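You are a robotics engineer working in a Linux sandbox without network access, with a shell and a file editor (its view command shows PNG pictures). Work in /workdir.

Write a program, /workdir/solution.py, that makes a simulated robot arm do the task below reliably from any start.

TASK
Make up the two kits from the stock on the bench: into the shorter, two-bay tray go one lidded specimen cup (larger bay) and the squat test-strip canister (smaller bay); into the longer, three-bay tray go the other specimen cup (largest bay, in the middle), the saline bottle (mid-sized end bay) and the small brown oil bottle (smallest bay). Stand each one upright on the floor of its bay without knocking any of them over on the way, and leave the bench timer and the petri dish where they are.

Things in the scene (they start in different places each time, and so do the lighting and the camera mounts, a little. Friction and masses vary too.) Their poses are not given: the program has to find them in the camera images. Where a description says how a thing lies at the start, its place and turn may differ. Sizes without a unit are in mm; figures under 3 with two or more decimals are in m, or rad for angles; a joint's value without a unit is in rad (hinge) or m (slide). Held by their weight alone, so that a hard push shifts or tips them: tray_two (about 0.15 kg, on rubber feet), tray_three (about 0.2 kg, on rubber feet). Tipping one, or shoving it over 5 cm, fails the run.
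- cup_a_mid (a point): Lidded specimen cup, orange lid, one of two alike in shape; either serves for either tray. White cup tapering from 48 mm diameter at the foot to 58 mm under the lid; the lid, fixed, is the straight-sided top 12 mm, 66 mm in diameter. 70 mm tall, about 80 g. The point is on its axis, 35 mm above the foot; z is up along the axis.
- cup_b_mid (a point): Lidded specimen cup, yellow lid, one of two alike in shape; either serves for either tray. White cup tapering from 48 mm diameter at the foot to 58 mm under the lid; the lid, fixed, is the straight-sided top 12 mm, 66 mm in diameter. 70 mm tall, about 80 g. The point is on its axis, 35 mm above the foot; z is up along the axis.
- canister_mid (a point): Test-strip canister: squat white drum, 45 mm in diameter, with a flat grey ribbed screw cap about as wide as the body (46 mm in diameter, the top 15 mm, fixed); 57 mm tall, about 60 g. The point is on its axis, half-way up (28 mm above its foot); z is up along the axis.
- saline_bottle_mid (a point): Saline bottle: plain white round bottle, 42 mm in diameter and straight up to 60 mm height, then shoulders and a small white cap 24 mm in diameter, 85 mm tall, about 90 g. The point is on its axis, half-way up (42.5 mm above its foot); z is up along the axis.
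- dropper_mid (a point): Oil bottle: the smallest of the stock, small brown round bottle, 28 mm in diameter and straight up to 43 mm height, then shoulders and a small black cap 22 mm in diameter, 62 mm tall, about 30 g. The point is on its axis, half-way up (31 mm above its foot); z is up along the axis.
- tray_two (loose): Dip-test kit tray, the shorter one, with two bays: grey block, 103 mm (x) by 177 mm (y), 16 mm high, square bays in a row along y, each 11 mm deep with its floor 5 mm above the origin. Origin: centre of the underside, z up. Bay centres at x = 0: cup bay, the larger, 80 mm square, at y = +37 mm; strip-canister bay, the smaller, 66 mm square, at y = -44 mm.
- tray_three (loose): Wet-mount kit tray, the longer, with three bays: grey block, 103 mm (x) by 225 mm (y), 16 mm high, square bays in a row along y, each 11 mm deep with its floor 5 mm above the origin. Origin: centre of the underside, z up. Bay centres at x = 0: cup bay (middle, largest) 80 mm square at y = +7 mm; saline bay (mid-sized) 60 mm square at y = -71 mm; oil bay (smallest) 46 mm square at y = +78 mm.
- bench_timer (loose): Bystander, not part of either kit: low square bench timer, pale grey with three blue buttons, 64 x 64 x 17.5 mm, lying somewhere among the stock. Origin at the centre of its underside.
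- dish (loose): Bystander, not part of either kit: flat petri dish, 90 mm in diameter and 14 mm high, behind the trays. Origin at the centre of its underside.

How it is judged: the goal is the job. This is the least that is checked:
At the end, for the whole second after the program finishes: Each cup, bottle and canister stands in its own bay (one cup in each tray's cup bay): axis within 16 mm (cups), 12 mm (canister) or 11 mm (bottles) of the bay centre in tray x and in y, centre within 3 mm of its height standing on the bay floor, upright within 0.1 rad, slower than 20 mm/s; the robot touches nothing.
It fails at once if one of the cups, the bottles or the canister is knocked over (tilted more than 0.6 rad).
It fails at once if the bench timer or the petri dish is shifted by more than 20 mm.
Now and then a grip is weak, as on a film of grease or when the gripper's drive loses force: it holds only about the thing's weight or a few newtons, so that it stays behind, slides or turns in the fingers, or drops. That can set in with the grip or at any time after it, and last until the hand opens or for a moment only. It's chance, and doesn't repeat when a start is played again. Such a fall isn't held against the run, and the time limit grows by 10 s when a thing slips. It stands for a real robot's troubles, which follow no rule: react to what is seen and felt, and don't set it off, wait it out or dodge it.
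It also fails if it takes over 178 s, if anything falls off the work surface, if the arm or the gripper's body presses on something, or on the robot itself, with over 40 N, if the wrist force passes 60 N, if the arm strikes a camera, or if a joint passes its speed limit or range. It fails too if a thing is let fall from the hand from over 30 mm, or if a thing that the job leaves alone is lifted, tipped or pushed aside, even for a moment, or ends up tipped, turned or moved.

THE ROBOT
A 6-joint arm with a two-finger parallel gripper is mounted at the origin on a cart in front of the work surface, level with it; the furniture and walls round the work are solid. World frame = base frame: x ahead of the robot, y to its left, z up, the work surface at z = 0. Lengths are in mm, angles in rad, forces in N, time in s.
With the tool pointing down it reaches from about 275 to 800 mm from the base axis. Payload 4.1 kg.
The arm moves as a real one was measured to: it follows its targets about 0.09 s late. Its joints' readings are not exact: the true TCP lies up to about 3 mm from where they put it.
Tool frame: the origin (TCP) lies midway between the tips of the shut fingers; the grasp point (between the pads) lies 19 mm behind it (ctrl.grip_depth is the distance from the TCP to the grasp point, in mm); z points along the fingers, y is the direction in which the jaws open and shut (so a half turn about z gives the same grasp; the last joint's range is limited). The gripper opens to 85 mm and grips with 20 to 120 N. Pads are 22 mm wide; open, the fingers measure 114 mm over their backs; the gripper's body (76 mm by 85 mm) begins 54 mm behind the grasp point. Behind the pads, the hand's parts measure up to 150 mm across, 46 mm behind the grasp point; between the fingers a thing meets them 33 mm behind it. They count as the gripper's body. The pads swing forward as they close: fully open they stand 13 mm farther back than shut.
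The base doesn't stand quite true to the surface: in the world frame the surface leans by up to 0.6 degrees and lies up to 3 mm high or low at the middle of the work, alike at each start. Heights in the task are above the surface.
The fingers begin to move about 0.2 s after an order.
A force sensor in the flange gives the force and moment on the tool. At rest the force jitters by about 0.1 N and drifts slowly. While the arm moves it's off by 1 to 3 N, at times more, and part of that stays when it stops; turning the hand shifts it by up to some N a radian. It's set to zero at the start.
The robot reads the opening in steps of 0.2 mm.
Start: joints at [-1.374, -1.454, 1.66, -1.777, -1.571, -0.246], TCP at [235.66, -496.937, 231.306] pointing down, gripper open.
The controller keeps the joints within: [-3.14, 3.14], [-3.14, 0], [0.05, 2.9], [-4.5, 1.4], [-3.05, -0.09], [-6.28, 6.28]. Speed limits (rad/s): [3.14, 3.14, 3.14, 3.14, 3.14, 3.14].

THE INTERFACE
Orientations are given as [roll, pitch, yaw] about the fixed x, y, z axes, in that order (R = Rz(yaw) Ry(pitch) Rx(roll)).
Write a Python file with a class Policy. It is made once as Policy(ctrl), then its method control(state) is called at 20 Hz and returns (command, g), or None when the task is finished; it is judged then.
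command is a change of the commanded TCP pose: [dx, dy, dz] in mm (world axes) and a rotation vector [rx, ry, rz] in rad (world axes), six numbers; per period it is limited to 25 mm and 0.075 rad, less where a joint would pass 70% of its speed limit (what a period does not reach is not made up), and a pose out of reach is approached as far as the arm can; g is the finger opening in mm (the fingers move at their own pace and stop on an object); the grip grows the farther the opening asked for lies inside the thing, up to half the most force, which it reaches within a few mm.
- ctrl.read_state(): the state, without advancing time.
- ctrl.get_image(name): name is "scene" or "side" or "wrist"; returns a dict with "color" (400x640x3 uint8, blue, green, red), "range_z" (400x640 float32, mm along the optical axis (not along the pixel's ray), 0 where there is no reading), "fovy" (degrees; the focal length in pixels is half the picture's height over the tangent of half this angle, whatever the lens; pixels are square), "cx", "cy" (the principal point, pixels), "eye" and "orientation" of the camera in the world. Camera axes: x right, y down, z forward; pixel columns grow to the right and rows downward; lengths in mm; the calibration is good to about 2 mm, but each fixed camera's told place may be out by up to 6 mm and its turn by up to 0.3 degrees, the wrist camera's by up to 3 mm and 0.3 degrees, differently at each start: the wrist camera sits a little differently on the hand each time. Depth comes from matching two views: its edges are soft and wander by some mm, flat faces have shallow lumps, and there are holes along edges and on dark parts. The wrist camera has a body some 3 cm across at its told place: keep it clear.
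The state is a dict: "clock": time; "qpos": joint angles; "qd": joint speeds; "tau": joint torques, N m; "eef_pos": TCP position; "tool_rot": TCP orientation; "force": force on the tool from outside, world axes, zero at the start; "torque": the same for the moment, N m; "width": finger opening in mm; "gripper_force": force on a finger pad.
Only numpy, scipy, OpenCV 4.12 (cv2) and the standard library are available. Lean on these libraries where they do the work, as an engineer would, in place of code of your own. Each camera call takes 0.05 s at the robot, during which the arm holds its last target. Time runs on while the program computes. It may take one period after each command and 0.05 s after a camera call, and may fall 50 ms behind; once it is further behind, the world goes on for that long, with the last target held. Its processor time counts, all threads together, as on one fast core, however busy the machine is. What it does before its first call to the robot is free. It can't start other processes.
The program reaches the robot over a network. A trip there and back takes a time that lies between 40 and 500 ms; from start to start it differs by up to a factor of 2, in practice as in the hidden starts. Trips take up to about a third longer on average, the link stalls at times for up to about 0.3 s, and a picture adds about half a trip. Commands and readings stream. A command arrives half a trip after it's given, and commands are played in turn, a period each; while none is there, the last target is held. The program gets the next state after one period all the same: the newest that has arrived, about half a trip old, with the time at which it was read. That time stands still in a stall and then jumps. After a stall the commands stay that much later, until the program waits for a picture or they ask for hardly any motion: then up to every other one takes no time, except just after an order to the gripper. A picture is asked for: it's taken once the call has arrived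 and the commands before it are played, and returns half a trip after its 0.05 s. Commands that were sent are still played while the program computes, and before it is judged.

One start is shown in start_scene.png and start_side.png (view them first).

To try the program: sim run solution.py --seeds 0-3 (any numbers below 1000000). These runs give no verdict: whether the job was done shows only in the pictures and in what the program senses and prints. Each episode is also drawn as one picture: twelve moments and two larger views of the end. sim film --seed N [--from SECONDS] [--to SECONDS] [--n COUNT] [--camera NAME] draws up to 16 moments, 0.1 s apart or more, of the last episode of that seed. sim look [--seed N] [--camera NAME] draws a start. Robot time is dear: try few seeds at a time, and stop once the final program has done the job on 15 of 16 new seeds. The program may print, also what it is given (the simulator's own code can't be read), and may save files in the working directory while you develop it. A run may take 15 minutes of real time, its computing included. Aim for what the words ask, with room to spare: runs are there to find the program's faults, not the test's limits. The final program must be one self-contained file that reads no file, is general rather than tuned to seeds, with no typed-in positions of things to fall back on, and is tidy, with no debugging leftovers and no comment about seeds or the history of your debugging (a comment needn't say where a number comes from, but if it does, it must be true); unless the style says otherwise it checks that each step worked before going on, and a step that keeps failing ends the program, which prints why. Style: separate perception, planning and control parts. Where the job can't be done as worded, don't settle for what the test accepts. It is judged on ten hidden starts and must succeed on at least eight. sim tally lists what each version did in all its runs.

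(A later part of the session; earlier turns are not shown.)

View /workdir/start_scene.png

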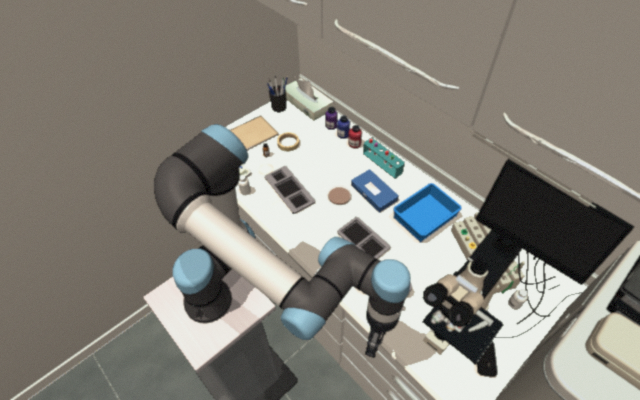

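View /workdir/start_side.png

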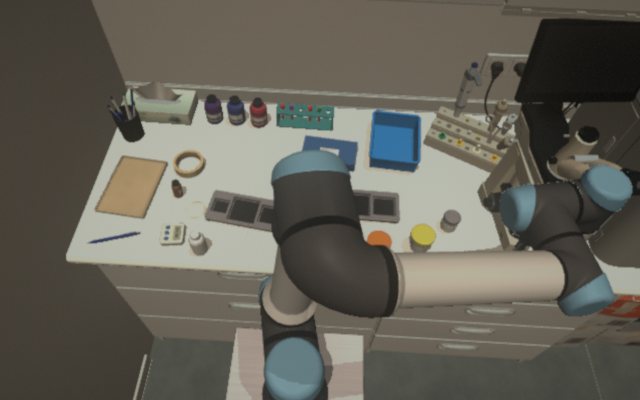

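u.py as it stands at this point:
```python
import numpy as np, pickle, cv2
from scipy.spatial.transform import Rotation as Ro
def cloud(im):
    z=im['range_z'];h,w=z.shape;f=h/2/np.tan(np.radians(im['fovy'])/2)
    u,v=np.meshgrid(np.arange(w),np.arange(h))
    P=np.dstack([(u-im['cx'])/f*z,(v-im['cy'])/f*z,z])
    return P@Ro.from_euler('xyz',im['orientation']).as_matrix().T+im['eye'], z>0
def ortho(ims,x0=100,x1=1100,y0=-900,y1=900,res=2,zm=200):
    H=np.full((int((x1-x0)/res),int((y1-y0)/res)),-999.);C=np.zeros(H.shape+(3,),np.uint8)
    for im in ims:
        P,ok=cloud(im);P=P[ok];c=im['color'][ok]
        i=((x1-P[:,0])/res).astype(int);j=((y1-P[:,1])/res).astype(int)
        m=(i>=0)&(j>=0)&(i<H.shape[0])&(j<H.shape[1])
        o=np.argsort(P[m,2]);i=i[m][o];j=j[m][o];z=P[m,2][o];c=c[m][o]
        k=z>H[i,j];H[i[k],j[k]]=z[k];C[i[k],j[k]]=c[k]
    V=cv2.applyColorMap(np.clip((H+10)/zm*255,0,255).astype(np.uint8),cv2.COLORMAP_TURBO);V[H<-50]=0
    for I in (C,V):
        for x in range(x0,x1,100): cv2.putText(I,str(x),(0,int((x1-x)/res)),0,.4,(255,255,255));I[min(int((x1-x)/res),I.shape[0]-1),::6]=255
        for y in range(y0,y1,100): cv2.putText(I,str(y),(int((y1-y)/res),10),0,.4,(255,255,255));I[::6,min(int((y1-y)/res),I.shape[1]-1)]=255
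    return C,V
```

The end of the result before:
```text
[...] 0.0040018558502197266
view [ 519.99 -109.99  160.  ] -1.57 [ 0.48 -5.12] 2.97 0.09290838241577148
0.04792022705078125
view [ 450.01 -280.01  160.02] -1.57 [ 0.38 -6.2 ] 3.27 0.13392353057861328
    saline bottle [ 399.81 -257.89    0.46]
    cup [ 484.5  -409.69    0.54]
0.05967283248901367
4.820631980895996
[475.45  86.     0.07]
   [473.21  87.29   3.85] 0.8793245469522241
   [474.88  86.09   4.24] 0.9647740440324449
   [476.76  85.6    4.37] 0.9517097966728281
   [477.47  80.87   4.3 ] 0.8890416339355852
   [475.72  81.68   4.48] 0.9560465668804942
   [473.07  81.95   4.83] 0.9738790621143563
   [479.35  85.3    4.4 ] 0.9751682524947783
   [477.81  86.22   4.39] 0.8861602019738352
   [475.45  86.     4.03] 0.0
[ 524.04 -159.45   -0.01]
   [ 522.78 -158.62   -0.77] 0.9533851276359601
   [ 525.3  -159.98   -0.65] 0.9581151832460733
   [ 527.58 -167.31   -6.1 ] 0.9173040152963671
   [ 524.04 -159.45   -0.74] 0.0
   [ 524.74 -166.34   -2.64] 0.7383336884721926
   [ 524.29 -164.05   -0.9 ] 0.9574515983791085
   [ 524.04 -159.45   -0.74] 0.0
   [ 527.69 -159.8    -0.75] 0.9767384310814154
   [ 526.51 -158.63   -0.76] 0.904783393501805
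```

```bash
cd /workdir; cat > part2.py <<'E'


def find_in_hand(points, shape, tcp, tool, width):
    """The item between the pads, or None. `tcp` and the points share one frame."""
    local = tool.inv().apply(points - tcp)
    between = ((np.abs(local[:, 1]) < width / 2 - 3) & (np.abs(local[:, 0]) < shape.radius + 25)
               & (local[:, 2] > -50) & (local[:, 2] < shape.tip_height + 5) & (points[:, 2] > 19))
    if between.sum() < 300:
        return None
    top = np.percentile(points[between, 2], 97)
    guess = Item(shape, np.array([*tcp[:2], top - shape.height / 2]), UP)
    item, share = fit_item(points[between], guess, may_tilt=True)
    return item if share > 0.7 else None


class Camera:
    """The wrist camera. It gives points as (x, y, height above the bench)."""

    def __init__(self, ctrl):
        self.ctrl = ctrl
        self.mount_error = np.zeros(3)      # in the tool frame
        self.surface = np.zeros(3)          # as last seen, so truest near the hand

    def surface_z(self, xy):
        return xy @ self.surface[:2] + self.surface[2]

    def look(self, tool, refit=True):
        points = world_points(self.ctrl.get_image("wrist")) - tool.apply(self.mount_error)
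        if refit:
            self.surface = fit_surface(points)
        points[:, 2] -= self.surface_z(points[:, :2])
        return points[points[:, 2] > -8]

    def furniture(self):
        """Points on tall things on the bench, from the fixed camera, with the arm at its start."""
        points = world_points(self.ctrl.get_image("scene"))
        return points[(points[:, 0] > 315) & (points[:, 2] > 130) & (points[:, 2] < 550)]


# ---------------------------------------------------------------------------------------
# Planning
# ---------------------------------------------------------------------------------------

HOVER = 135.0           # TCP height for looking and for travel with an empty hand
CARRY = 25.0            # height of a carried item's foot: over the rims, but no long fall
MAX_OPENING = 85.0
YAWS = np.radians(np.arange(-180, 181, 15.0))
MM_PER_RAD = 60.0       # what a turn of the hand costs, as a distance
MIN_GAP, GOOD_GAP = 4.0, 22.0


def opening_for(shape):
    return min(MAX_OPENING, shape.grip_width + 24)


def hand_columns(opening):
    """The hand as upright cylinders: (tool x, tool y, radius, lowest height over the TCP)."""
    fingers = [(opening / 2 + 6, 13, 0), (opening / 2 + 14, 19, 35), (55, 22, 50)]
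    return ([(0, side * y, radius, low) for y, radius, low in fingers for side in (-1, 1)]
            + [(0, 0, 48, 70), (77, 20, 35, 115), (0, 0, 62, 150)])


class Bench:
    """What is known of the bench: fixed relief, trays and stock."""

    def __init__(self, points, furniture, trays, items):
        self.trays, self.items = trays, items
        self.cells = Grid.centres()
        relief = ndimage.median_filter(Grid.heights(points), 3)
        for item in items:
            relief[self.disc(item, 12)] = 0
        seen = ndimage.binary_closing(np.isfinite(relief), iterations=8)
        self.inland = ndimage.distance_transform_edt(seen) * Grid.CELL
        tall = (relief > 100) | (ndimage.median_filter(Grid.heights(furniture), 3) > 0)
        self.relief = np.where(tall, np.inf, np.maximum(relief, 0))

    def disc(self, item, margin):
        """The cells under an item."""
        lean = item.axis[:2] * item.shape.height / 2
        offset = self.cells - item.xy
        along = np.clip(offset @ lean / max(lean @ lean, 1e-6), -1, 1)
        return np.linalg.norm(offset - along[..., None] * lean, axis=-1) < item.shape.radius + margin

    def distance_to(self, height, without=None):
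        """Per cell, how far away the nearest thing taller than `height` is."""
        blocked = self.relief > height
        for item in self.items:
            if item is not without and item.centre[2] + item.shape.height / 2 > height:
                blocked |= self.disc(item, 0)
        free = (~blocked).astype(np.uint8)
        return (cv2.distanceTransform(free, cv2.DIST_L2, 5) - 0.5) * Grid.CELL

    def gap_function(self, tcp_height, opening, item=None, foot_height=None):
        """A function from poses (x, y, yaw) to the side clearance of the hand and its load."""
        columns = hand_columns(opening)
        if foot_height is not None:
            columns.append((0, 0, item.shape.radius, foot_height - tcp_height))
        fields = {low: self.distance_to(tcp_height + low - 3, item) for low in {c[3] for c in columns}}

        def gap(poses):
            cos, sin = np.cos(poses[..., 2:]), np.sin(poses[..., 2:])
            tool_x, tool_y = np.concatenate([cos, sin], -1), np.concatenate([sin, -cos], -1)
            return np.min([fields[low][Grid.index(poses[..., :2] + x * tool_x + y * tool_y)] - radius
                           for x, y, radius, low in columns], axis=0)
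        return gap


def gap_cost(gap):
    """Cost per mm of travel at a given clearance."""
    return np.where(gap < MIN_GAP, np.inf, 1 + 12 * np.clip(1 - gap / GOOD_GAP, 0, 1) ** 2)


def poses_at(xy):
    return np.c_[np.tile(xy, (len(YAWS), 1)), YAWS]


def pose_distance(step):
    return np.linalg.norm(step * (1, 1, MM_PER_RAD), axis=-1)


def sample_line(start, end):
    return np.linspace(start, end, 2 + int(pose_distance(end - start) / 3))


def search(cost, start, start_cost, goal, goal_cost):
    """The cheapest route of (x, y, yaw) poses between two places, or None.

    `cost` maps poses to a cost per mm; the start and goal costs are given per yaw in YAWS.
    """
    step = 12.0
    xs, ys = (np.arange(low + (origin - low) % step, high, step)
              for origin, low, high in zip(start, (300, -520), (650, 520)))
    poses = np.stack(np.meshgrid(xs, ys, YAWS, indexing="ij"), -1)
    rate = cost(poses).ravel()
    ids = np.arange(rate.size).reshape(poses.shape[:3])
    poses = poses.reshape(-1, 3)
    first, last = (ids[np.abs(xs - x).argmin(), np.abs(ys - y).argmin()] for x, y in (start, goal))
    pairs = [(ids[:-1], ids[1:]), (ids[:, :-1], ids[:, 1:]), (ids[..., :-1], ids[..., 1:]),
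             (ids[:-1, :-1], ids[1:, 1:]), (ids[:-1, 1:], ids[1:, :-1])]
    a, b = (np.concatenate([pair[k].ravel() for pair in pairs]) for k in (0, 1))
    weights = np.r_[pose_distance(poses[a] - poses[b]) * (rate[a] + rate[b]) / 2, start_cost + 1]
    source = rate.size
    a, b = np.r_[a, np.full(len(first), source)], np.r_[b, first]
    usable = np.isfinite(weights)
    graph = sparse.csr_matrix((weights[usable], (a[usable], b[usable])), (source + 1,) * 2)
    total, before = dijkstra(graph, directed=False, indices=source, return_predecessors=True)
    if not np.isfinite(total[last] + goal_cost).any():
        return None
    nodes = [last[np.argmin(total[last] + goal_cost)]]
    while before[nodes[-1]] != source:
        nodes.append(before[nodes[-1]])
    route = poses[nodes[::-1]]
    return straighten(cost, np.vstack([route, [*goal, route[-1, 2]]]))


def straighten(cost, route):
    """Replace runs of lattice steps by straight lines that cost hardly more."""
    def line_cost(start, end):
        return np.minimum(cost(sample_line(start, end)), 100).mean() * pose_distance(end - start)

    so_far = np.r_[0, np.cumsum([line_cost(*ends) for ends in zip(route, route[1:])])]
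    kept = [0]
    while kept[-1] < len(route) - 1:
        i = kept[-1]
        kept.append(next(j for j in range(len(route) - 1, i, -1)
                         if line_cost(route[i], route[j]) <= 1.05 * (so_far[j] - so_far[i]) + 5))
    return route[kept]


def plan_travel(bench, pose, goal):
    """A route at hover height with the hand empty. A goal without a yaw may take any."""
    gap = bench.gap_function(HOVER, MAX_OPENING)
    if len(goal) == 3 and gap(sample_line(pose, goal)).min() > GOOD_GAP:
        return np.array([pose, goal])

    def turn_cost(yaw):
        return 100 * MM_PER_RAD * np.abs(YAWS - yaw)

    route = search(lambda poses: gap_cost(gap(poses)), pose[:2], turn_cost(pose[2]),
                   goal[:2], turn_cost(goal[2]) if len(goal) == 3 else 0)
    if route is None:
        raise StepFailed("there is no free way for the hand")
    return route


@dataclass
class Transfer:
    route: np.ndarray       # (x, y, yaw) from the item to its bay
    foot_height: float
    open_bench: np.ndarray  # per cell, whether the item could be stood there


def plan_transfer(bench, item, bay_xy, yaw):
    """Grasp, route and release for one item: low and over bare bench wherever possible."""
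    shape, opening = item.shape, opening_for(item.shape)
    hover_gap = bench.gap_function(HOVER, MAX_OPENING)

    def standing_cost(xy, floor):
        gap = bench.gap_function(floor + shape.tip_height, opening, item)
        return 60 * gap_cost(np.minimum(gap(poses_at(xy)), hover_gap(poses_at(xy))))

    start_cost = standing_cost(item.xy, item.foot[2]) + 0.3 * MM_PER_RAD * np.abs(YAWS - yaw)
    goal_cost = standing_cost(bay_xy, BAY_FLOOR)
    open_bench = (bench.distance_to(4, item) > shape.radius + 8) & (bench.inland > shape.radius + 5)
    risk = 2.0 * ~open_bench + 4 * np.clip(1 - bench.inland / 70, 0, 1)
    for foot_height in (max(CARRY, item.foot[2] + 12), 105.0):
        gap = bench.gap_function(foot_height + shape.tip_height, shape.grip_width, item, foot_height)
        route = search(lambda poses: gap_cost(gap(poses)) + risk[Grid.index(poses[..., :2])],
                       item.xy, start_cost, bay_xy, goal_cost)
        if route is not None:
            return Transfer(route, foot_height, open_bench)
    raise StepFailed(f"there is no room to move the {shape.name}")


@dataclass(eq=False)
class Job:
    item: Item
    tray: Tray
    bay_y: float

    @property
    def bay_xy(self):
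        return self.tray.pose[:2] + turn2d(self.tray.pose[2]) @ (0, self.bay_y)

    @property
    def offset(self):
        """How far the item is from the middle of its bay, along the tray's axes."""
        return (self.item.xy - self.bay_xy) @ turn2d(self.tray.pose[2])

    @property
    def done(self):
        return (np.abs(self.offset).max() < 7 and abs(self.item.foot[2] - BAY_FLOOR) < 2.5
                and self.item.tilt < 0.09)


def plan_jobs(bench):
    """Pair stock with bays (each cup with the tray on its side), innermost item first."""
    spare = sorted(bench.items, key=lambda item: item.xy[1])
    jobs = []
    for tray in sorted(bench.trays, key=lambda tray: tray.pose[1]):
        for shape, bay_y, _ in tray.model.bays:
            item = next(item for item in spare if item.shape is shape)
            spare.remove(item)
            jobs.append(Job(item, tray, bay_y))
    middle = np.mean([tray.pose[1] for tray in bench.trays])
    return sorted(jobs, key=lambda job: abs(job.item.xy[1] - middle))


# ---------------------------------------------------------------------------------------
# Control
# ---------------------------------------------------------------------------------------

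PERIOD = 0.05
FREE_SPEED, CARRY_SPEED, APPROACH_SPEED = 400.0, 190.0, 150.0
TURN_SPEED = 1.35


def pointing_down(yaw):
    return Rotation.from_euler("xyz", [np.pi, 0, yaw])


class Arm:
    """Motion primitives. Each is a generator of one (command, opening) per period."""

    def __init__(self, state):
        self.state = state
        self.position = np.array(state["eef_pos"], float)       # as commanded
        self.yaw = float(state["tool_rot"][2])
        self.opening = MAX_OPENING

    @property
    def tool(self):
        return pointing_down(self.yaw)

    @property
    def pose(self):
        return np.array([*self.position[:2], self.yaw])

    def step(self, position, yaw):
        command = np.r_[position - self.position, 0, 0, yaw - self.yaw]
        self.position, self.yaw = np.array(position, float), yaw
        yield command, self.opening

    def hold(self, periods=1):
        for _ in range(periods):
            yield np.zeros(6), self.opening

    def follow(self, waypoints, speed, stop=lambda: False):
        """Pass through (x, y, z, yaw) waypoints. Returns False if `stop` cut the move short."""
        points = np.vstack([[*self.position, self.yaw], waypoints])
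        lengths = np.linalg.norm(np.diff(points, axis=0) / (speed, speed, speed, TURN_SPEED), axis=1)
        times = np.r_[0, np.cumsum(lengths + 1e-6)]
        ticks = np.linspace(0, times[-1], int(times[-1] / PERIOD) + 2)
        path = np.column_stack([np.interp(ticks, times, column) for column in points.T])
        ramp = 5
        path = ndimage.uniform_filter1d(np.pad(path, ((ramp // 2,) * 2, (0, 0)), "edge"),
                                        ramp, axis=0, mode="nearest")
        for point in path[1:]:
            if stop():
                return False
            yield from self.step(point[:3], point[3])
        return True

    def move_z(self, z, speed, stop=lambda: False):
        return (yield from self.follow([[*self.position[:2], z, self.yaw]], speed, stop))

    def wait_for(self, condition, seconds):
        for _ in range(int(seconds / PERIOD)):
            if condition():
                return True
            yield from self.hold()
        return False

    def arrive(self):
        """Wait until the readings show the arm at its target."""
        def there():
            return np.linalg.norm(self.state["eef_pos"] - self.position) < 0.4

        if not (yield from self.wait_for(there, 2.5)):
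            self.position = np.array(self.state["eef_pos"], float)
            raise StepFailed("the arm did not reach its target")

    def grip(self, shape):
        """Close on an item. Returns whether it is held."""
        self.opening = 2 * shape.outline[-1][0] - 8
        yield from self.wait_for(lambda: self.state["gripper_force"] > 8, 2.5)
        yield from self.hold(4)
        return abs(self.state["width"] - shape.grip_width) < 4

    def release(self, opening):
        self.opening = opening
        if not (yield from self.wait_for(lambda: self.state["width"] > opening - 3, 3)):
            raise StepFailed("the fingers did not open")

    def touch_down(self, depth):
        """Creep down until the load rests, at most `depth`. Returns whether it was felt to."""
        yield from self.arrive()
        yield from self.hold(2)
        free, lowest = self.state["force"][2], self.position[2] - depth
        for _ in range(int(6 / PERIOD)):
            z = self.state["eef_pos"][2]
            if self.state["force"][2] - free > 2.5:
                return True
            if z < lowest + 0.2:
                break
            # The target stays close to the last reading, so delay cannot build up a push.
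            target = max(self.position[2] - 0.4, z - 1.2, lowest)
            yield from self.step([*self.position[:2], min(target, self.position[2])], self.yaw)
        return False


class Policy:
    SURVEY = [(470.0, y) for y in (-270.0, -90.0, 90.0, 270.0)]
    SURVEY_Z = 280.0
    ATTEMPTS = 5

    def __init__(self, ctrl):
        self.ctrl = ctrl
        self.camera = Camera(ctrl)
        self.arm = self.bench = None
        self.script = self.run()

    def control(self, state):
        self.arm = self.arm or Arm(state)
        self.arm.state = state
        return next(self.script, None)

    def report(self, text):
        print(f"[{self.arm.state['clock']:6.1f} s] {text}")

    def run(self):
        try:
            yield from self.survey()
            yield from self.calibrate()
            for job in plan_jobs(self.bench):
                yield from self.complete(job)
            self.report("both kits are made up")
        except StepFailed as failure:
            self.report(f"giving up: {failure}")

    def look(self, refit=True):
        yield from self.arm.hold(4)
        points = self.camera.look(self.arm.tool, refit)
        self.arm.state = self.ctrl.read_state()
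        return points

    def lift_route(self, route, height):
        """Waypoints that keep the TCP at a height above the bench along a route."""
        return np.c_[route[:, :2], self.camera.surface_z(route[:, :2]) + height, route[:, 2]]

    def travel(self, goal):
        route = plan_travel(self.bench, self.arm.pose, np.asarray(goal))
        yield from self.arm.follow(self.lift_route(route, HOVER), FREE_SPEED)

    def survey(self):
        """Sweep the wrist camera along the bench and map it."""
        furniture = self.camera.furniture()
        yield from self.arm.follow([[300, -340, self.SURVEY_Z, self.arm.yaw + 0.3],
                                    [*self.SURVEY[0], self.SURVEY_Z, 0]], FREE_SPEED)
        views = []
        for xy in self.SURVEY:
            yield from self.arm.follow([[*xy, self.SURVEY_Z, 0]], FREE_SPEED)
            points = yield from self.look()
            views.append(points[points[:, 2] < self.SURVEY_Z - 60])
        points = np.vstack(views)
        found, items = find_standing(points), []
        for shape in STOCK:
            item = next((item for item in found if item.shape is shape
                         and all(np.linalg.norm(item.xy - other.xy) > 25 for other in items)), None)
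            if item is None:
                raise StepFailed(f"a {shape.name} was not found")
            items.append(item)
        trays = [find_tray(points, model) for model in TRAYS]
        self.bench = Bench(points, furniture, trays, items)

    def measure_tray(self, tray, points):
        fitted, share = fit_tray(points, tray)
        if share < 0.75:
            raise StepFailed(f"the {tray.model.name} is not where it was")
        return fitted.pose

    def calibrate(self):
        """See a tray from opposite sides: half the disagreement is the camera mount's error."""
        tray = max(self.bench.trays, key=lambda tray: tray.pose[1])
        seen = []
        for yaw in (np.pi / 2, -np.pi / 2):
            yield from self.travel([*tray.pose[:2], yaw])
            seen.append(self.measure_tray(tray, (yield from self.look())))
        half = (seen[1] - seen[0])[:2] / 2
        self.camera.mount_error = self.arm.tool.inv().apply([*half, 0])
        tray.pose = np.mean(seen, axis=0)

    def locate(self, item, points):
        """Update an item's pose from a view of the place where it should be."""
        groups = [group for group in clusters(points[points[:, 2] < HOVER - 20], 22)
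                  if np.linalg.norm(group[:, :2].mean(0) - item.xy) < 45]
        for group in groups:
            top = np.percentile(group[:, 2], 98)
            upper = group[group[:, 2] > top - 5]
            guess = Item(item.shape, np.array([*upper[:, :2].mean(0), top - item.shape.height / 2]), UP)
            fitted, share = fit_item(group, guess, may_tilt=True)
            if share > 0.75:
                item.centre, item.axis = fitted.centre, fitted.axis
                return
        raise StepFailed(f"the {item.shape.name} is not where it should be")

    def complete(self, job):
        name = job.item.shape.name
        for _ in range(self.ATTEMPTS):
            try:
                yield from self.transfer(job)
            except StepFailed as failure:
                self.report(f"{name}: {failure}")
            yield from self.arm.release(max(self.arm.opening, opening_for(job.item.shape)))
            yield from self.arm.move_z(self.camera.surface_z(self.arm.position[:2]) + HOVER, FREE_SPEED * 0.6)
            self.arm.opening = MAX_OPENING
            points = yield from self.look()
            self.locate(job.item, points)
            fitted, share = fit_tray(points, job.tray)
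            if share > 0.75 and np.linalg.norm(job.item.xy - job.bay_xy) < 40:
                job.tray.pose = fitted.pose
            if job.done:
                self.report(f"{name} stands in its bay, off centre by {job.offset.round(1)} mm")
                return
        raise StepFailed(f"the {name} could not be put in its bay")

    def check_hold(self, item):
        """Look at the carried item and update its pose. Returns the points seen."""
        points = yield from self.look(refit=False)
        tcp = self.arm.state["eef_pos"] - UP * self.camera.surface_z(self.arm.position[:2])
        held = find_in_hand(points, item.shape, tcp, self.arm.tool, self.arm.state["width"])
        if held is None:
            item.centre = np.array([*tcp[:2], item.shape.height / 2])
            raise StepFailed("it left the fingers")
        item.centre, item.axis = held.centre, held.axis
        return points

    def set_down(self, item, xy, floor):
        """Stand the carried item at a place."""
        arm = self.arm
        over = arm.position + [*(xy - item.foot[:2]), 0]
        low = over - UP * max(item.foot[2] - floor - 2, 0)
        yield from arm.follow([[*over, arm.yaw]], APPROACH_SPEED)
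        yield from arm.follow([[*low, arm.yaw]], 60)
        felt = yield from arm.touch_down(5)
        item.centre, item.axis = np.array([*xy, floor + item.shape.height / 2]), UP
        self.report(f"touch {felt} {arm.state['eef_pos'][2]-low[2]:.1f}")

    def transfer(self, job):
        arm, item, shape = self.arm, job.item, job.item.shape
        plan = plan_transfer(self.bench, item, job.bay_xy, arm.yaw)
        yield from self.travel(plan.route[0])
        self.locate(item, (yield from self.look()))
        arm.opening = opening_for(shape)
        grasp = np.array([[*item.xy, arm.yaw]])
        yield from arm.follow(np.vstack([self.lift_route(grasp, shape.height + 20),
                                         self.lift_route(grasp, item.foot[2] + shape.tip_height)]), APPROACH_SPEED)
        yield from arm.hold(2)
        if not (yield from arm.grip(shape)):
            raise StepFailed("the fingers did not close on it")
        height = plan.foot_height + shape.tip_height
        yield from arm.follow(self.lift_route(grasp, height), 80)
        width = arm.state["width"]

        def slipping():
            return abs(arm.state["width"] - width) > 2 or arm.state["gripper_force"] < 8

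        route = np.vstack([sample_line(*ends) for ends in zip(plan.route, plan.route[1:])])
        clear = np.nonzero(plan.open_bench[Grid.index(route[:, :2])])[0]
        split = clear[-1] + 1 if len(clear) else 1
        for leg in (route[:split], route[split:]):
            yield from self.check_hold(item)
            if abs(item.foot[2] - plan.foot_height) > 5 or item.tilt > 0.1:
                yield from self.set_down(item, item.foot[:2], 0)
                raise StepFailed("it slid in the fingers")
            if not (yield from arm.follow(self.lift_route(leg, height), CARRY_SPEED, slipping)):
                yield from self.check_hold(item)
                yield from self.set_down(item, item.foot[:2], 0)
                raise StepFailed("the grip weakened")
        yield from self.check_hold(item)
        yield from self.set_down(item, job.bay_xy, BAY_FLOOR)
E
cat > devtail.py <<'E'


# ---- development logging ----
import pickle, os, traceback
np.set_printoptions(precision=2, suppress=True, linewidth=160)
class Spy:
    def __init__(s, c): s.c=c; s.ims=[]
    def read_state(s): return s.c.read_state()
    def get_image(s, n):
        im=s.c.get_image(n); s.ims.append(dict(im,name=n,st=s.c.read_state())); return im
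_Base=Policy
class Policy(_Base):
    def __init__(s, ctrl):
        s.spy=Spy(ctrl); super().__init__(s.spy); s.log=[]
    def locate(s,item,points):
        r=super().locate(item,points); s.report(f"  #{len(s.spy.ims)-1} located {item.shape.name} foot {item.foot} tilt {item.tilt:.3f}"); return r
    def check_hold(s,item):
        r=yield from super().check_hold(item)
        st=s.arm.state
        s.report(f"  #{len(s.spy.ims)-1} held foot {item.foot} rel {s.arm.tool.inv().apply(item.foot-st['eef_pos'])} tilt {item.tilt:.3f} w {st['width']:.1f} f {st['gripper_force']:.0f} yaw {s.arm.yaw:.2f}")
        return r
    def calibrate(s):
        s.report(f"trays {[t.pose for t in s.bench.trays]} items {[(i.shape.name[:3],i.xy) for i in s.bench.items]}")
        yield from super().calibrate(); s.report(f"mount {s.camera.mount_error}")
    def control(s, st):
        try: r=super().control(st)
        except Exception: traceback.print_exc(file=__import__('sys').stdout); r=None
        s.log.append(np.r_[st['clock'],st['eef_pos'],st['force'],st['width'],st['gripper_force'],s.arm.position,s.arm.opening])
        if r is None:
            n=len([f for f in os.listdir('d') if f.startswith('r')])
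            key='%05d'%(abs(s.spy.ims[0]['eye'][0]*1000)%100000)
            pickle.dump(dict(ims=s.spy.ims,log=np.array(s.log)),open(f'd/r{key}.pkl','wb')); print('saved',key)
        return r
E
cat part1.py part2.py > solution.py; cat solution.py devtail.py > dev.py; sim run dev.py --seeds 1
```

```text
seed 1: ran (67.97 s, 2.88 s of it while the program computed)
  peaks (forces smoothed over 0.04 s; joint_speed as a share of its limit): {'wrist_N': 30.32, 'joint_speed': 0.48}
  printed:
    [   5.7 s] trays [array([475.19,  86.05,   0.07]), array([ 524.43, -159.36,   -0.02])] items [('cup', array([ 483.84, -407.27])), ('cup', array([498.34, 361.23])), ('can', array([365.26, 406.16])), ('sal', array([ 398.37, -257.15])), ('oil', array([338.64, 291.5 ]))]
    [  12.9 s] mount [-1.59 -1.86 -0.  ]
    [  14.5 s]   #7 located saline bottle foot [ 399.38 -260.99    0.6 ] tilt 0.041
    [  17.2 s]   #8 held foot [ 399.29 -259.74   24.51] rel [ 0.31 -0.8  47.46] tilt 0.020 w 39.3 f 60 yaw -1.57
    [  18.6 s]   #9 held foot [ 439.7  -126.35   24.46] rel [ 0.12 -0.38 46.69] tilt 0.012 w 39.3 f 60 yaw -1.57
    [  20.0 s]   #10 held foot [483.45  13.03  24.51] rel [ 0.09 -0.51 45.77] tilt 0.016 w 39.3 f 60 yaw -1.57
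    [  21.5 s] touch True -1.6
    [  23.0 s]   #11 located saline bottle foot [485.13  12.1    5.91] tilt 0.052
    [  23.0 s] saline bottle stands in its bay, off centre by [ 0.8 -0.7] mm
    [  24.6 s]   #12 located oil bottle foot [343.09 289.     0.16] tilt 0.058
    [  27.4 s]   #13 held foot [342.87 290.13  24.88] rel [ 0.49 -0.52 22.46] tilt 0.025 w 25.7 f 59 yaw -1.57
    [  28.6 s]   #14 held foot [408.13 224.46  24.79] rel [ 0.29 -1.09 22.7 ] tilt 0.037 w 25.7 f 59 yaw -1.57
    [  29.7 s]   #15 held foot [472.22 161.89  24.83] rel [ 0.31 -1.01 22.81] tilt 0.035 w 25.7 f 59 yaw -1.57
    [  31.1 s] touch True -1.2
    [  32.8 s]   #16 located oil bottle foot [471.46 161.58   5.61] tilt 0.074
    [  32.8 s] oil bottle stands in its bay, off centre by [-2.2  1.3] mm
    [  35.1 s]   #17 located cup foot [ 481.65 -408.74    0.41] tilt 0.018
    [  37.7 s]   #18 held foot [ 480.48 -408.42   24.51] rel [ 0.54  1.7  42.4 ] tilt 0.017 w 62.9 f 66 yaw -2.09
    [  38.9 s]   #19 held foot [ 497.96 -300.15   24.47] rel [ 0.43  1.23 41.64] tilt 0.017 w 62.9 f 66 yaw -2.09
    [  40.5 s]   #20 held foot [ 523.65 -122.08   24.51] rel [ 0.48  1.24 40.29] tilt 0.016 w 62.9 f 66 yaw -2.09
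    [  41.9 s] touch True -1.2
    [  43.4 s]   #21 located cup foot [ 524.61 -120.64    5.88] tilt 0.013
    [  43.4 s] cup stands in its bay, off centre by [-1.3  4. ] mm
    [  45.6 s]   #22 located cup foot [503.99 358.9    0.55] tilt 0.020
    [  48.3 s]   #23 held foot [504.43 358.72  24.5 ] rel [ 0.71 -0.99 36.92] tilt 0.007 w 62.6 f 65 yaw -1.31
    [  50.1 s]   #24 held foot [564.96 182.21  24.45] rel [ 0.3   0.07 37.33] tilt 0.009 w 62.6 f 65 yaw -1.31
    [  51.4 s]   #25 held foot [477.15  90.82  24.56] rel [ 0.31  0.31 37.58] tilt 0.006 w 62.6 f 65 yaw -1.31
    [  52.7 s] touch True -0.0
    [  54.2 s]   #26 located cup foot [479.5   92.73   5.96] tilt 0.015
    [  54.2 s] cup stands in its bay, off centre by [2.4 2.1] mm
    [  55.8 s]   #27 located canister foot [369.63 405.18  -0.43] tilt 0.003
    [  58.6 s]   #28 held foot [369.69 404.53  24.78] rel [ 0.55  0.11 24.73] tilt 0.005 w 44.0 f 61 yaw -1.31
    [  62.5 s]   #29 held foot [ 433.29 -173.73   24.79] rel [ 0.26  0.35 26.09] tilt 0.004 w 44.0 f 61 yaw -1.31
    [  63.7 s]   #30 held foot [ 525.09 -206.12   24.67] rel [ 0.51  0.09 26.12] tilt 0.003 w 44.0 f 61 yaw -1.31
    [  64.9 s] touch True 0.3
    [  66.5 s]   #31 located canister foot [ 524.8  -205.24    4.94] tilt 0.009
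    [  66.5 s] canister stands in its bay, off centre by [ 0.4 -0.4] mm
    [  66.5 s] both kits are made up
    saved 92738
seed 1 drawn, picture: /workdir/pics/film_4_1.png
1 run
```

View /workdir/pics/film_4_1.png

```bash
cd /workdir; cat > v.py <<'E'
import sys
from u import *
d=pickle.load(open(f'd/r{sys.argv[1]}.pkl','rb'))
rows=[]
for i in map(int,sys.argv[2:]):
  im=d['ims'][i]
  P,ok=cloud(im);V=cv2.applyColorMap(np.clip((P[...,2]+10)/130*255,0,255).astype(np.uint8),cv2.COLORMAP_TURBO);V[~ok]=0
  c=im['color'].copy();cv2.putText(c,str(i),(5,25),0,.8,(0,255,0),2)
  rows.append(np.hstack([c,V]))
cv2.imwrite('m.png',np.vstack(rows))
E
cat > l.py <<'E'
import sys,pickle,numpy as np
np.set_printoptions(precision=2,suppress=True,linewidth=170)
L=pickle.load(open(f'd/r{sys.argv[1]}.pkl','rb'))['log']
for r in L[(L[:,0]>=float(sys.argv[2]))&(L[:,0]<=float(sys.argv[3]))]: print(r)
E
python3 v.py 92738 9 12 14 19; python3 l.py 92738 20.3 22.3;  python3 l.py 92738 51.8 53.3; python3 l.py 92738 25.4 27
```

View /workdir/m.png

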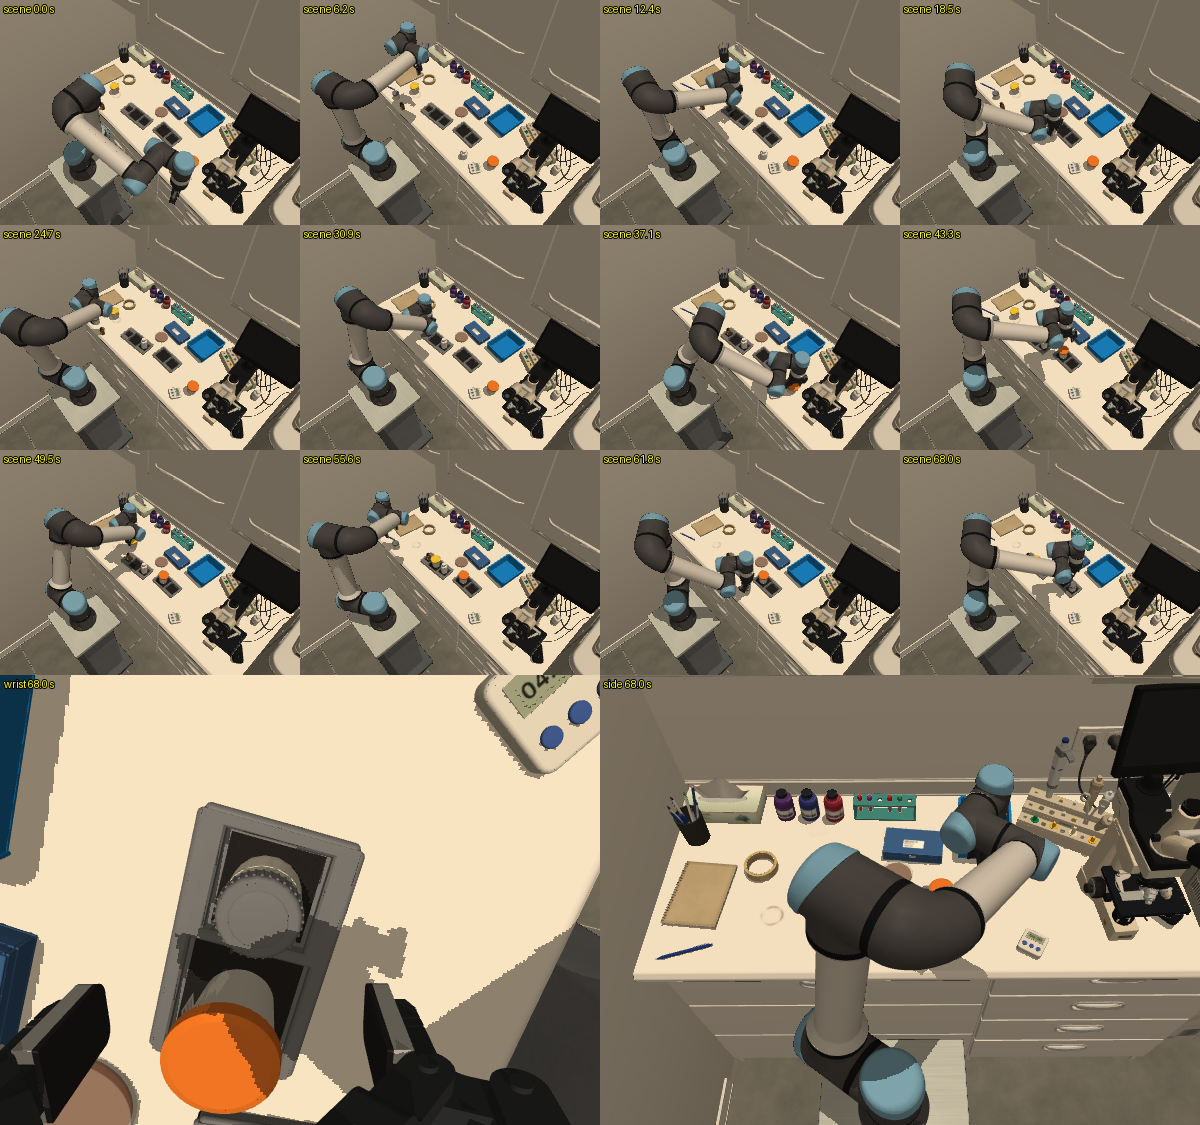

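```text
[ 20.3  482.74  13.12  70.3   -1.55  -1.14  -1.88  39.27  60.35 482.58  13.14  68.61  16.  ]
[ 20.35 482.63  13.12  70.28  -1.3   -1.23  -1.69  39.27  60.35 482.58  13.14  66.85  16.  ]
[ 20.4  482.55  13.14  70.26  -1.56  -1.29  -1.57  39.27  60.35 482.58  13.14  64.52  16.  ]
[ 20.46 482.56  13.14  69.91  -1.11  -1.09  -1.49  39.27  60.35 482.58  13.14  61.6   16.  ]
[ 20.49 482.57  13.15  69.43  -1.24  -1.07  -1.22  39.27  60.35 482.58  13.14  58.68  16.  ]
[ 20.55 482.61  13.13  67.98  -0.95  -1.07  -0.58  39.27  60.35 482.58  13.14  56.35  16.  ]
[ 20.6  482.6   13.12  66.07  -1.61  -1.05  -0.45  39.27  60.35 482.58  13.14  54.59  16.  ]
[ 20.65 482.54  13.16  63.5   -1.17  -1.09  -0.5   39.27  60.35 482.58  13.14  53.43  16.  ]
[ 20.7  482.55  13.14  60.78  -1.11  -0.61   0.06  39.27  60.35 482.58  13.14  52.84  16.  ]
[ 20.75 482.49  13.15  58.14  -1.74  -0.76  -1.01  39.27  60.35 482.58  13.14  52.84  16.  ]
[ 20.81 482.52  13.14  55.75  -1.41  -1.03  -0.85  39.27  60.35 482.58  13.14  52.84  16.  ]
[ 20.85 482.45  13.17  54.4   -1.5   -0.76  -1.68  39.27  60.36 482.58  13.14  52.84  16.  ]
[ 20.9  482.43  13.16  53.35  -1.24  -1.19  -1.93  39.27  60.36 482.58  13.14  52.84  16.  ]
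[ 20.96 482.43  13.16  52.84  -1.31  -0.26  -1.53  39.27  60.36 482.58  13.14  52.84  16.  ]
[ 21.   482.47  13.17  52.77  -1.25  -0.4   -1.07  39.27  60.36 482.58  13.14  52.84  16.  ]
[ 21.05 482.49  13.16  52.75  -1.2   -0.43  -1.04  39.27  60.36 482.58  13.14  52.44  16.  ]
[ 21.09 482.5   13.15  52.76  -1.15  -0.38  -1.13  39.27  60.36 482.58  13.14  52.04  16.  ]
[ 21.16 482.51  13.15  52.77  -1.2   -0.58  -1.09  39.27  60.36 482.58  13.14  51.64  16.  ]
[ 21.18 482.5   13.15  52.77  -1.23  -0.7   -1.12  39.27  60.36 482.58  13.14  51.57  16.  ]
[ 21.25 482.55  13.15  52.65  -1.03  -0.47  -1.13  39.27  60.36 482.58  13.14  51.45  16.  ]
[ 21.3  482.54  13.14  52.33  -1.31  -0.18  -0.93  39.27  60.36 482.58  13.14  51.13  16.  ]
[ 21.34 482.52  13.16  52.01  -1.51  -0.18  -1.14  39.27  60.36 482.58  13.14  50.81  16.  ]
[ 21.4  482.49  13.17  51.65  -1.36  -0.21  -0.98  39.27  60.36 482.58  13.14  50.45  16.  ]
[ 21.44 482.49  13.16  51.5   -1.59  -0.37  -0.85  39.27  60.36 482.58  13.14  50.3   16.  ]
[ 21.51 482.54  13.14  51.29  -2.9   -0.52   3.45  39.27  60.76 482.58  13.14  50.3   66.  ]
[ 21.55 482.6   13.09  51.18  -4.95   0.31   9.16  39.27  61.23 482.58  13.14  50.3   66.  ]
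[ 21.6  482.67  13.05  51.07  -7.83   0.18  15.54  39.27  61.82 482.58  13.14  50.3   66.  ]
[ 21.65 482.74  13.03  51.03  -9.68   0.71  19.53  39.27  62.15 482.58  13.14  50.3   66.  ]
[ 21.7  482.75  13.02  51.01 -10.2    0.46  20.37  39.27  62.19 482.58  13.14  50.3   66.  ]
[ 21.75 482.73  13.02  51.   -10.14   0.64  20.15  39.27  62.17 482.58  13.14  50.3   66.  ]
[ 21.8  482.75  13.03  51.02 -10.22   0.55  20.06  39.27  62.16 482.58  13.14  50.3   66.  ]
[ 21.84 482.75  13.08  50.88  -1.75  -0.09   0.19  41.65   0.   482.58  13.14  50.3   66.  ]
[ 21.9  482.63  13.15  50.48  -1.48  -0.18   0.75  49.98   0.   482.58  13.14  50.3   66.  ]
[ 21.95 482.59  13.14  50.38  -1.54  -0.43   0.35  57.46   0.   482.58  13.14  50.3   66.  ]
[ 22.01 482.6   13.13  50.34  -1.43  -0.43   0.41  65.11   0.   482.58  13.14  52.51  66.  ]
[ 22.05 482.58  13.13  50.32  -1.46  -0.65   0.29  65.96   0.   482.58  13.14  56.91  66.  ]
[ 22.1  482.59  13.15  50.34  -1.58  -0.4    0.41  65.96   0.   482.58  13.14  63.51  66.  ]
[ 22.15 482.57  13.12  50.34  -1.61  -0.4    0.22  65.96   0.   482.58  13.14  72.32  66.  ]
[ 22.2  482.44  13.16  51.08  -1.49  -0.84  -0.42  65.96   0.   482.58  13.14  83.32  66.  ]
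[ 22.24 482.35  13.17  52.99  -0.67  -0.42  -0.46  65.96   0.   482.58  13.14  94.33  66.  ]
[ 22.29 482.31  13.19  57.19  -1.02  -0.26  -0.76  65.96   0.   482.58  13.14 105.34  66.  ]
[ 51.81 477.68  91.6   61.96  -0.28   0.29  -1.1   62.56  65.46 477.74  91.61  53.4   58.  ]
[ 51.88 477.74  91.61  61.08   0.1    0.16  -0.22  62.56  65.46 477.74  91.61  50.47  58.  ]
[ 51.92 477.76  91.61  60.04  -0.17  -0.09  -0.29  62.56  65.46 477.74  91.61  48.13  58.  ]
[ 51.96 477.77  91.61  58.58  -1.05   0.22  -0.53  62.56  65.46 477.74  91.61  46.38  58.  ]
[ 52.02 477.69  91.62  55.3   -1.1   -0.5   -0.7   62.56  65.46 477.74  91.61  45.2   58.  ]
[ 52.07 477.71  91.62  53.03  -0.74  -1.15  -0.8   62.56  65.46 477.74  91.61  44.62  58.  ]
[ 52.11 477.66  91.62  50.77  -0.29  -0.51  -0.99  62.56  65.46 477.74  91.61  44.62  58.  ]
[ 52.16 477.66  91.6   48.61  -0.1    0.23  -0.69  62.56  65.46 477.74  91.61  44.62  58.  ]
[ 52.22 477.62  91.59  46.58  -0.46  -0.15  -1.08  62.56  65.47 477.74  91.61  44.62  58.  ]
[ 52.27 477.6   91.62  45.39  -0.58  -0.63  -0.94  62.56  65.46 477.74  91.61  44.62  58.  ]
[ 52.32 477.61  91.64  44.8   -2.66   0.33   6.62  62.56  66.06 477.74  91.61  44.62  58.  ]
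[ 52.38 477.68  91.65  44.78  -3.91   0.16   7.9   62.56  66.12 477.74  91.61  44.62  58.  ]
[ 52.42 477.69  91.65  44.79  -4.1    0.07   7.84  62.56  66.1  477.74  91.61  44.22  58.  ]
[ 52.47 477.7   91.64  44.79  -4.15  -0.16   7.31  62.56  66.09 477.74  91.61  43.82  58.  ]
[ 52.51 477.69  91.65  44.8   -4.4   -0.03   7.18  62.56  66.09 477.74  91.61  43.6   58.  ]
[ 52.58 477.69  91.65  44.79  -4.01  -0.02   7.35  62.56  66.08 477.74  91.61  43.59  58.  ]
[ 52.61 477.69  91.64  44.72  -5.09   0.06  10.17  62.56  66.32 477.74  91.61  43.52  58.  ]
[ 52.66 477.76  91.66  44.59  -8.08   0.49  17.74  62.56  66.94 477.74  91.61  43.52  85.  ]
[ 52.71 477.82  91.65  44.51 -11.66   0.7   24.31  62.56  67.47 477.74  91.61  43.52  85.  ]
[ 52.77 477.88  91.64  44.47 -12.57   0.55  27.12  62.56  67.68 477.74  91.61  43.52  85.  ]
[ 52.82 477.89  91.65  44.46 -13.28   0.65  27.69  62.56  67.73 477.74  91.61  43.52  85.  ]
[ 52.86 477.89  91.64  44.44 -13.48   0.48  28.09  62.56  67.76 477.74  91.61  43.52  85.  ]
[ 52.92 477.91  91.65  44.47 -13.51   0.76  27.75  62.56  67.76 477.74  91.61  43.52  85.  ]
[ 52.96 477.89  91.64  44.45 -13.39   0.46  27.87  62.56  67.76 477.74  91.61  43.52  85.  ]
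[ 53.02 477.97  91.67  44.32  -0.75  -0.65   0.21  64.94   0.05 477.74  91.61  43.52  85.  ]
[ 53.06 477.85  91.64  43.9   -0.46  -0.37   0.72  70.55   0.   477.74  91.61  43.52  85.  ]
[ 53.11 477.75  91.63  43.65  -0.2   -0.27   0.76  77.35   0.   477.74  91.61  43.52  85.  ]
[ 53.17 477.74  91.61  43.56  -0.22  -0.44   0.98  84.32   0.   477.74  91.61  45.84  85.  ]
[ 53.23 477.74  91.61  43.54  -0.33  -0.12   0.92  85.     0.   477.74  91.61  50.47  85.  ]
[ 53.27 477.76  91.6   43.55  -0.41  -0.21   0.92  85.     0.   477.74  91.61  57.42  85.  ]
[ 25.43 342.41 290.64  58.66  -1.72  -0.21   0.86  52.02   0.   342.34 290.61  26.77  52.  ]
[ 25.48 342.41 290.65  51.53  -1.15   0.06   0.24  52.02   0.   342.34 290.61  23.92  52.  ]
[ 25.52 342.42 290.64  44.41  -0.89  -0.81  -0.24  52.02   0.   342.34 290.61  22.49  52.  ]
[ 25.58 342.33 290.59  36.59  -0.75   0.08  -0.26  52.02   0.   342.34 290.61  22.49  52.  ]
[ 25.63 342.22 290.56  31.06  -1.2   -1.08  -0.51  52.02   0.   342.34 290.61  22.49  52.  ]
[ 25.68 342.18 290.55  27.5   -0.64  -0.14  -0.56  52.02   0.   342.34 290.61  22.49  14.  ]
[ 25.73 342.17 290.53  24.18  -0.43  -0.67  -0.26  52.02   0.   342.34 290.61  22.49  14.  ]
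[ 25.77 342.19 290.54  23.07  -0.99  -0.05   0.11  52.02   0.   342.34 290.61  22.49  14.  ]
[ 25.82 342.22 290.54  22.55  -1.05  -0.18   0.38  52.02   0.   342.34 290.61  22.49  14.  ]
[ 25.86 342.25 290.56  22.46  -1.11   0.05   0.17  52.02   0.   342.34 290.61  22.49  14.  ]
[ 25.92 342.31 290.59  22.46  -1.02   0.05   0.25  52.02   0.   342.34 290.61  22.49  14.  ]
[ 25.98 342.32 290.61  22.48  -1.     0.08   0.28  52.02   0.   342.34 290.61  22.49  14.  ]
[ 26.02 342.34 290.62  22.49  -1.     0.03   0.05  49.64   0.   342.34 290.61  22.49  14.  ]
[ 26.07 342.33 290.62  22.5   -0.87  -0.12   0.37  42.5    0.   342.34 290.61  22.49  14.  ]
[ 26.12 342.32 290.61  22.49  -0.85   0.2    0.25  35.02   0.   342.34 290.61  22.49  14.  ]
[ 26.18 342.33 290.62  22.5   -2.04   0.13   2.44  27.54   4.84 342.34 290.61  22.49  14.  ]
[ 26.23 342.6  290.72  22.77  -2.05  -0.42   5.9   25.67  58.4  342.34 290.61  22.49  14.  ]
[ 26.28 342.58 290.7   22.77  -1.64  -0.31   5.67  25.67  58.4  342.34 290.61  22.49  14.  ]
[ 26.32 342.58 290.72  22.79  -1.48  -0.44   5.7   25.67  58.4  342.34 290.61  22.49  14.  ]
[ 26.38 342.58 290.72  22.77  -1.68  -0.31   5.8   25.67  58.4  342.34 290.61  22.49  14.  ]
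[ 26.43 342.57 290.7   22.77  -1.64  -0.41   5.6   25.67  58.41 342.34 290.61  23.2   14.  ]
[ 26.47 342.58 290.71  22.77  -1.59  -0.21   5.46  25.67  58.41 342.34 290.61  24.62  14.  ]
[ 26.52 342.58 290.72  22.77  -1.67  -0.15   5.5   25.67  58.41 342.34 290.61  26.75  14.  ]
[ 26.57 342.58 290.72  22.78  -1.5   -0.44   5.57  25.67  58.4  342.34 290.61  29.59  14.  ]
[ 26.62 342.5  290.66  22.9   -0.89   0.15  -0.29  25.67  58.72 342.34 290.61  33.14  14.  ]
[ 26.68 342.29 290.58  23.42  -1.02  -0.39  -0.38  25.67  58.73 342.34 290.61  36.68  14.  ]
[ 26.73 342.23 290.55  24.73  -1.13  -0.3   -0.66  25.67  58.73 342.34 290.61  40.23  14.  ]
[ 26.77 342.23 290.55  26.77  -1.28  -0.63  -0.32  25.67  58.73 342.34 290.61  43.07  14.  ]
[ 26.8  342.23 290.54  28.08  -1.49  -0.92  -0.35  25.67  58.73 342.34 290.61  45.2   14.  ]
[ 26.8  342.23 290.54  28.08  -1.49  -0.92  -0.35  25.67  58.73 342.34 290.61  46.62  14.  ]
[ 26.8  342.23 290.54  28.08  -1.49  -0.92  -0.35  25.67  58.73 342.34 290.61  47.33  14.  ]
[ 26.98 342.49 290.68  39.07  -1.63  -0.07   0.16  25.67  58.72 342.34 290.61  47.33  14.  ]
```

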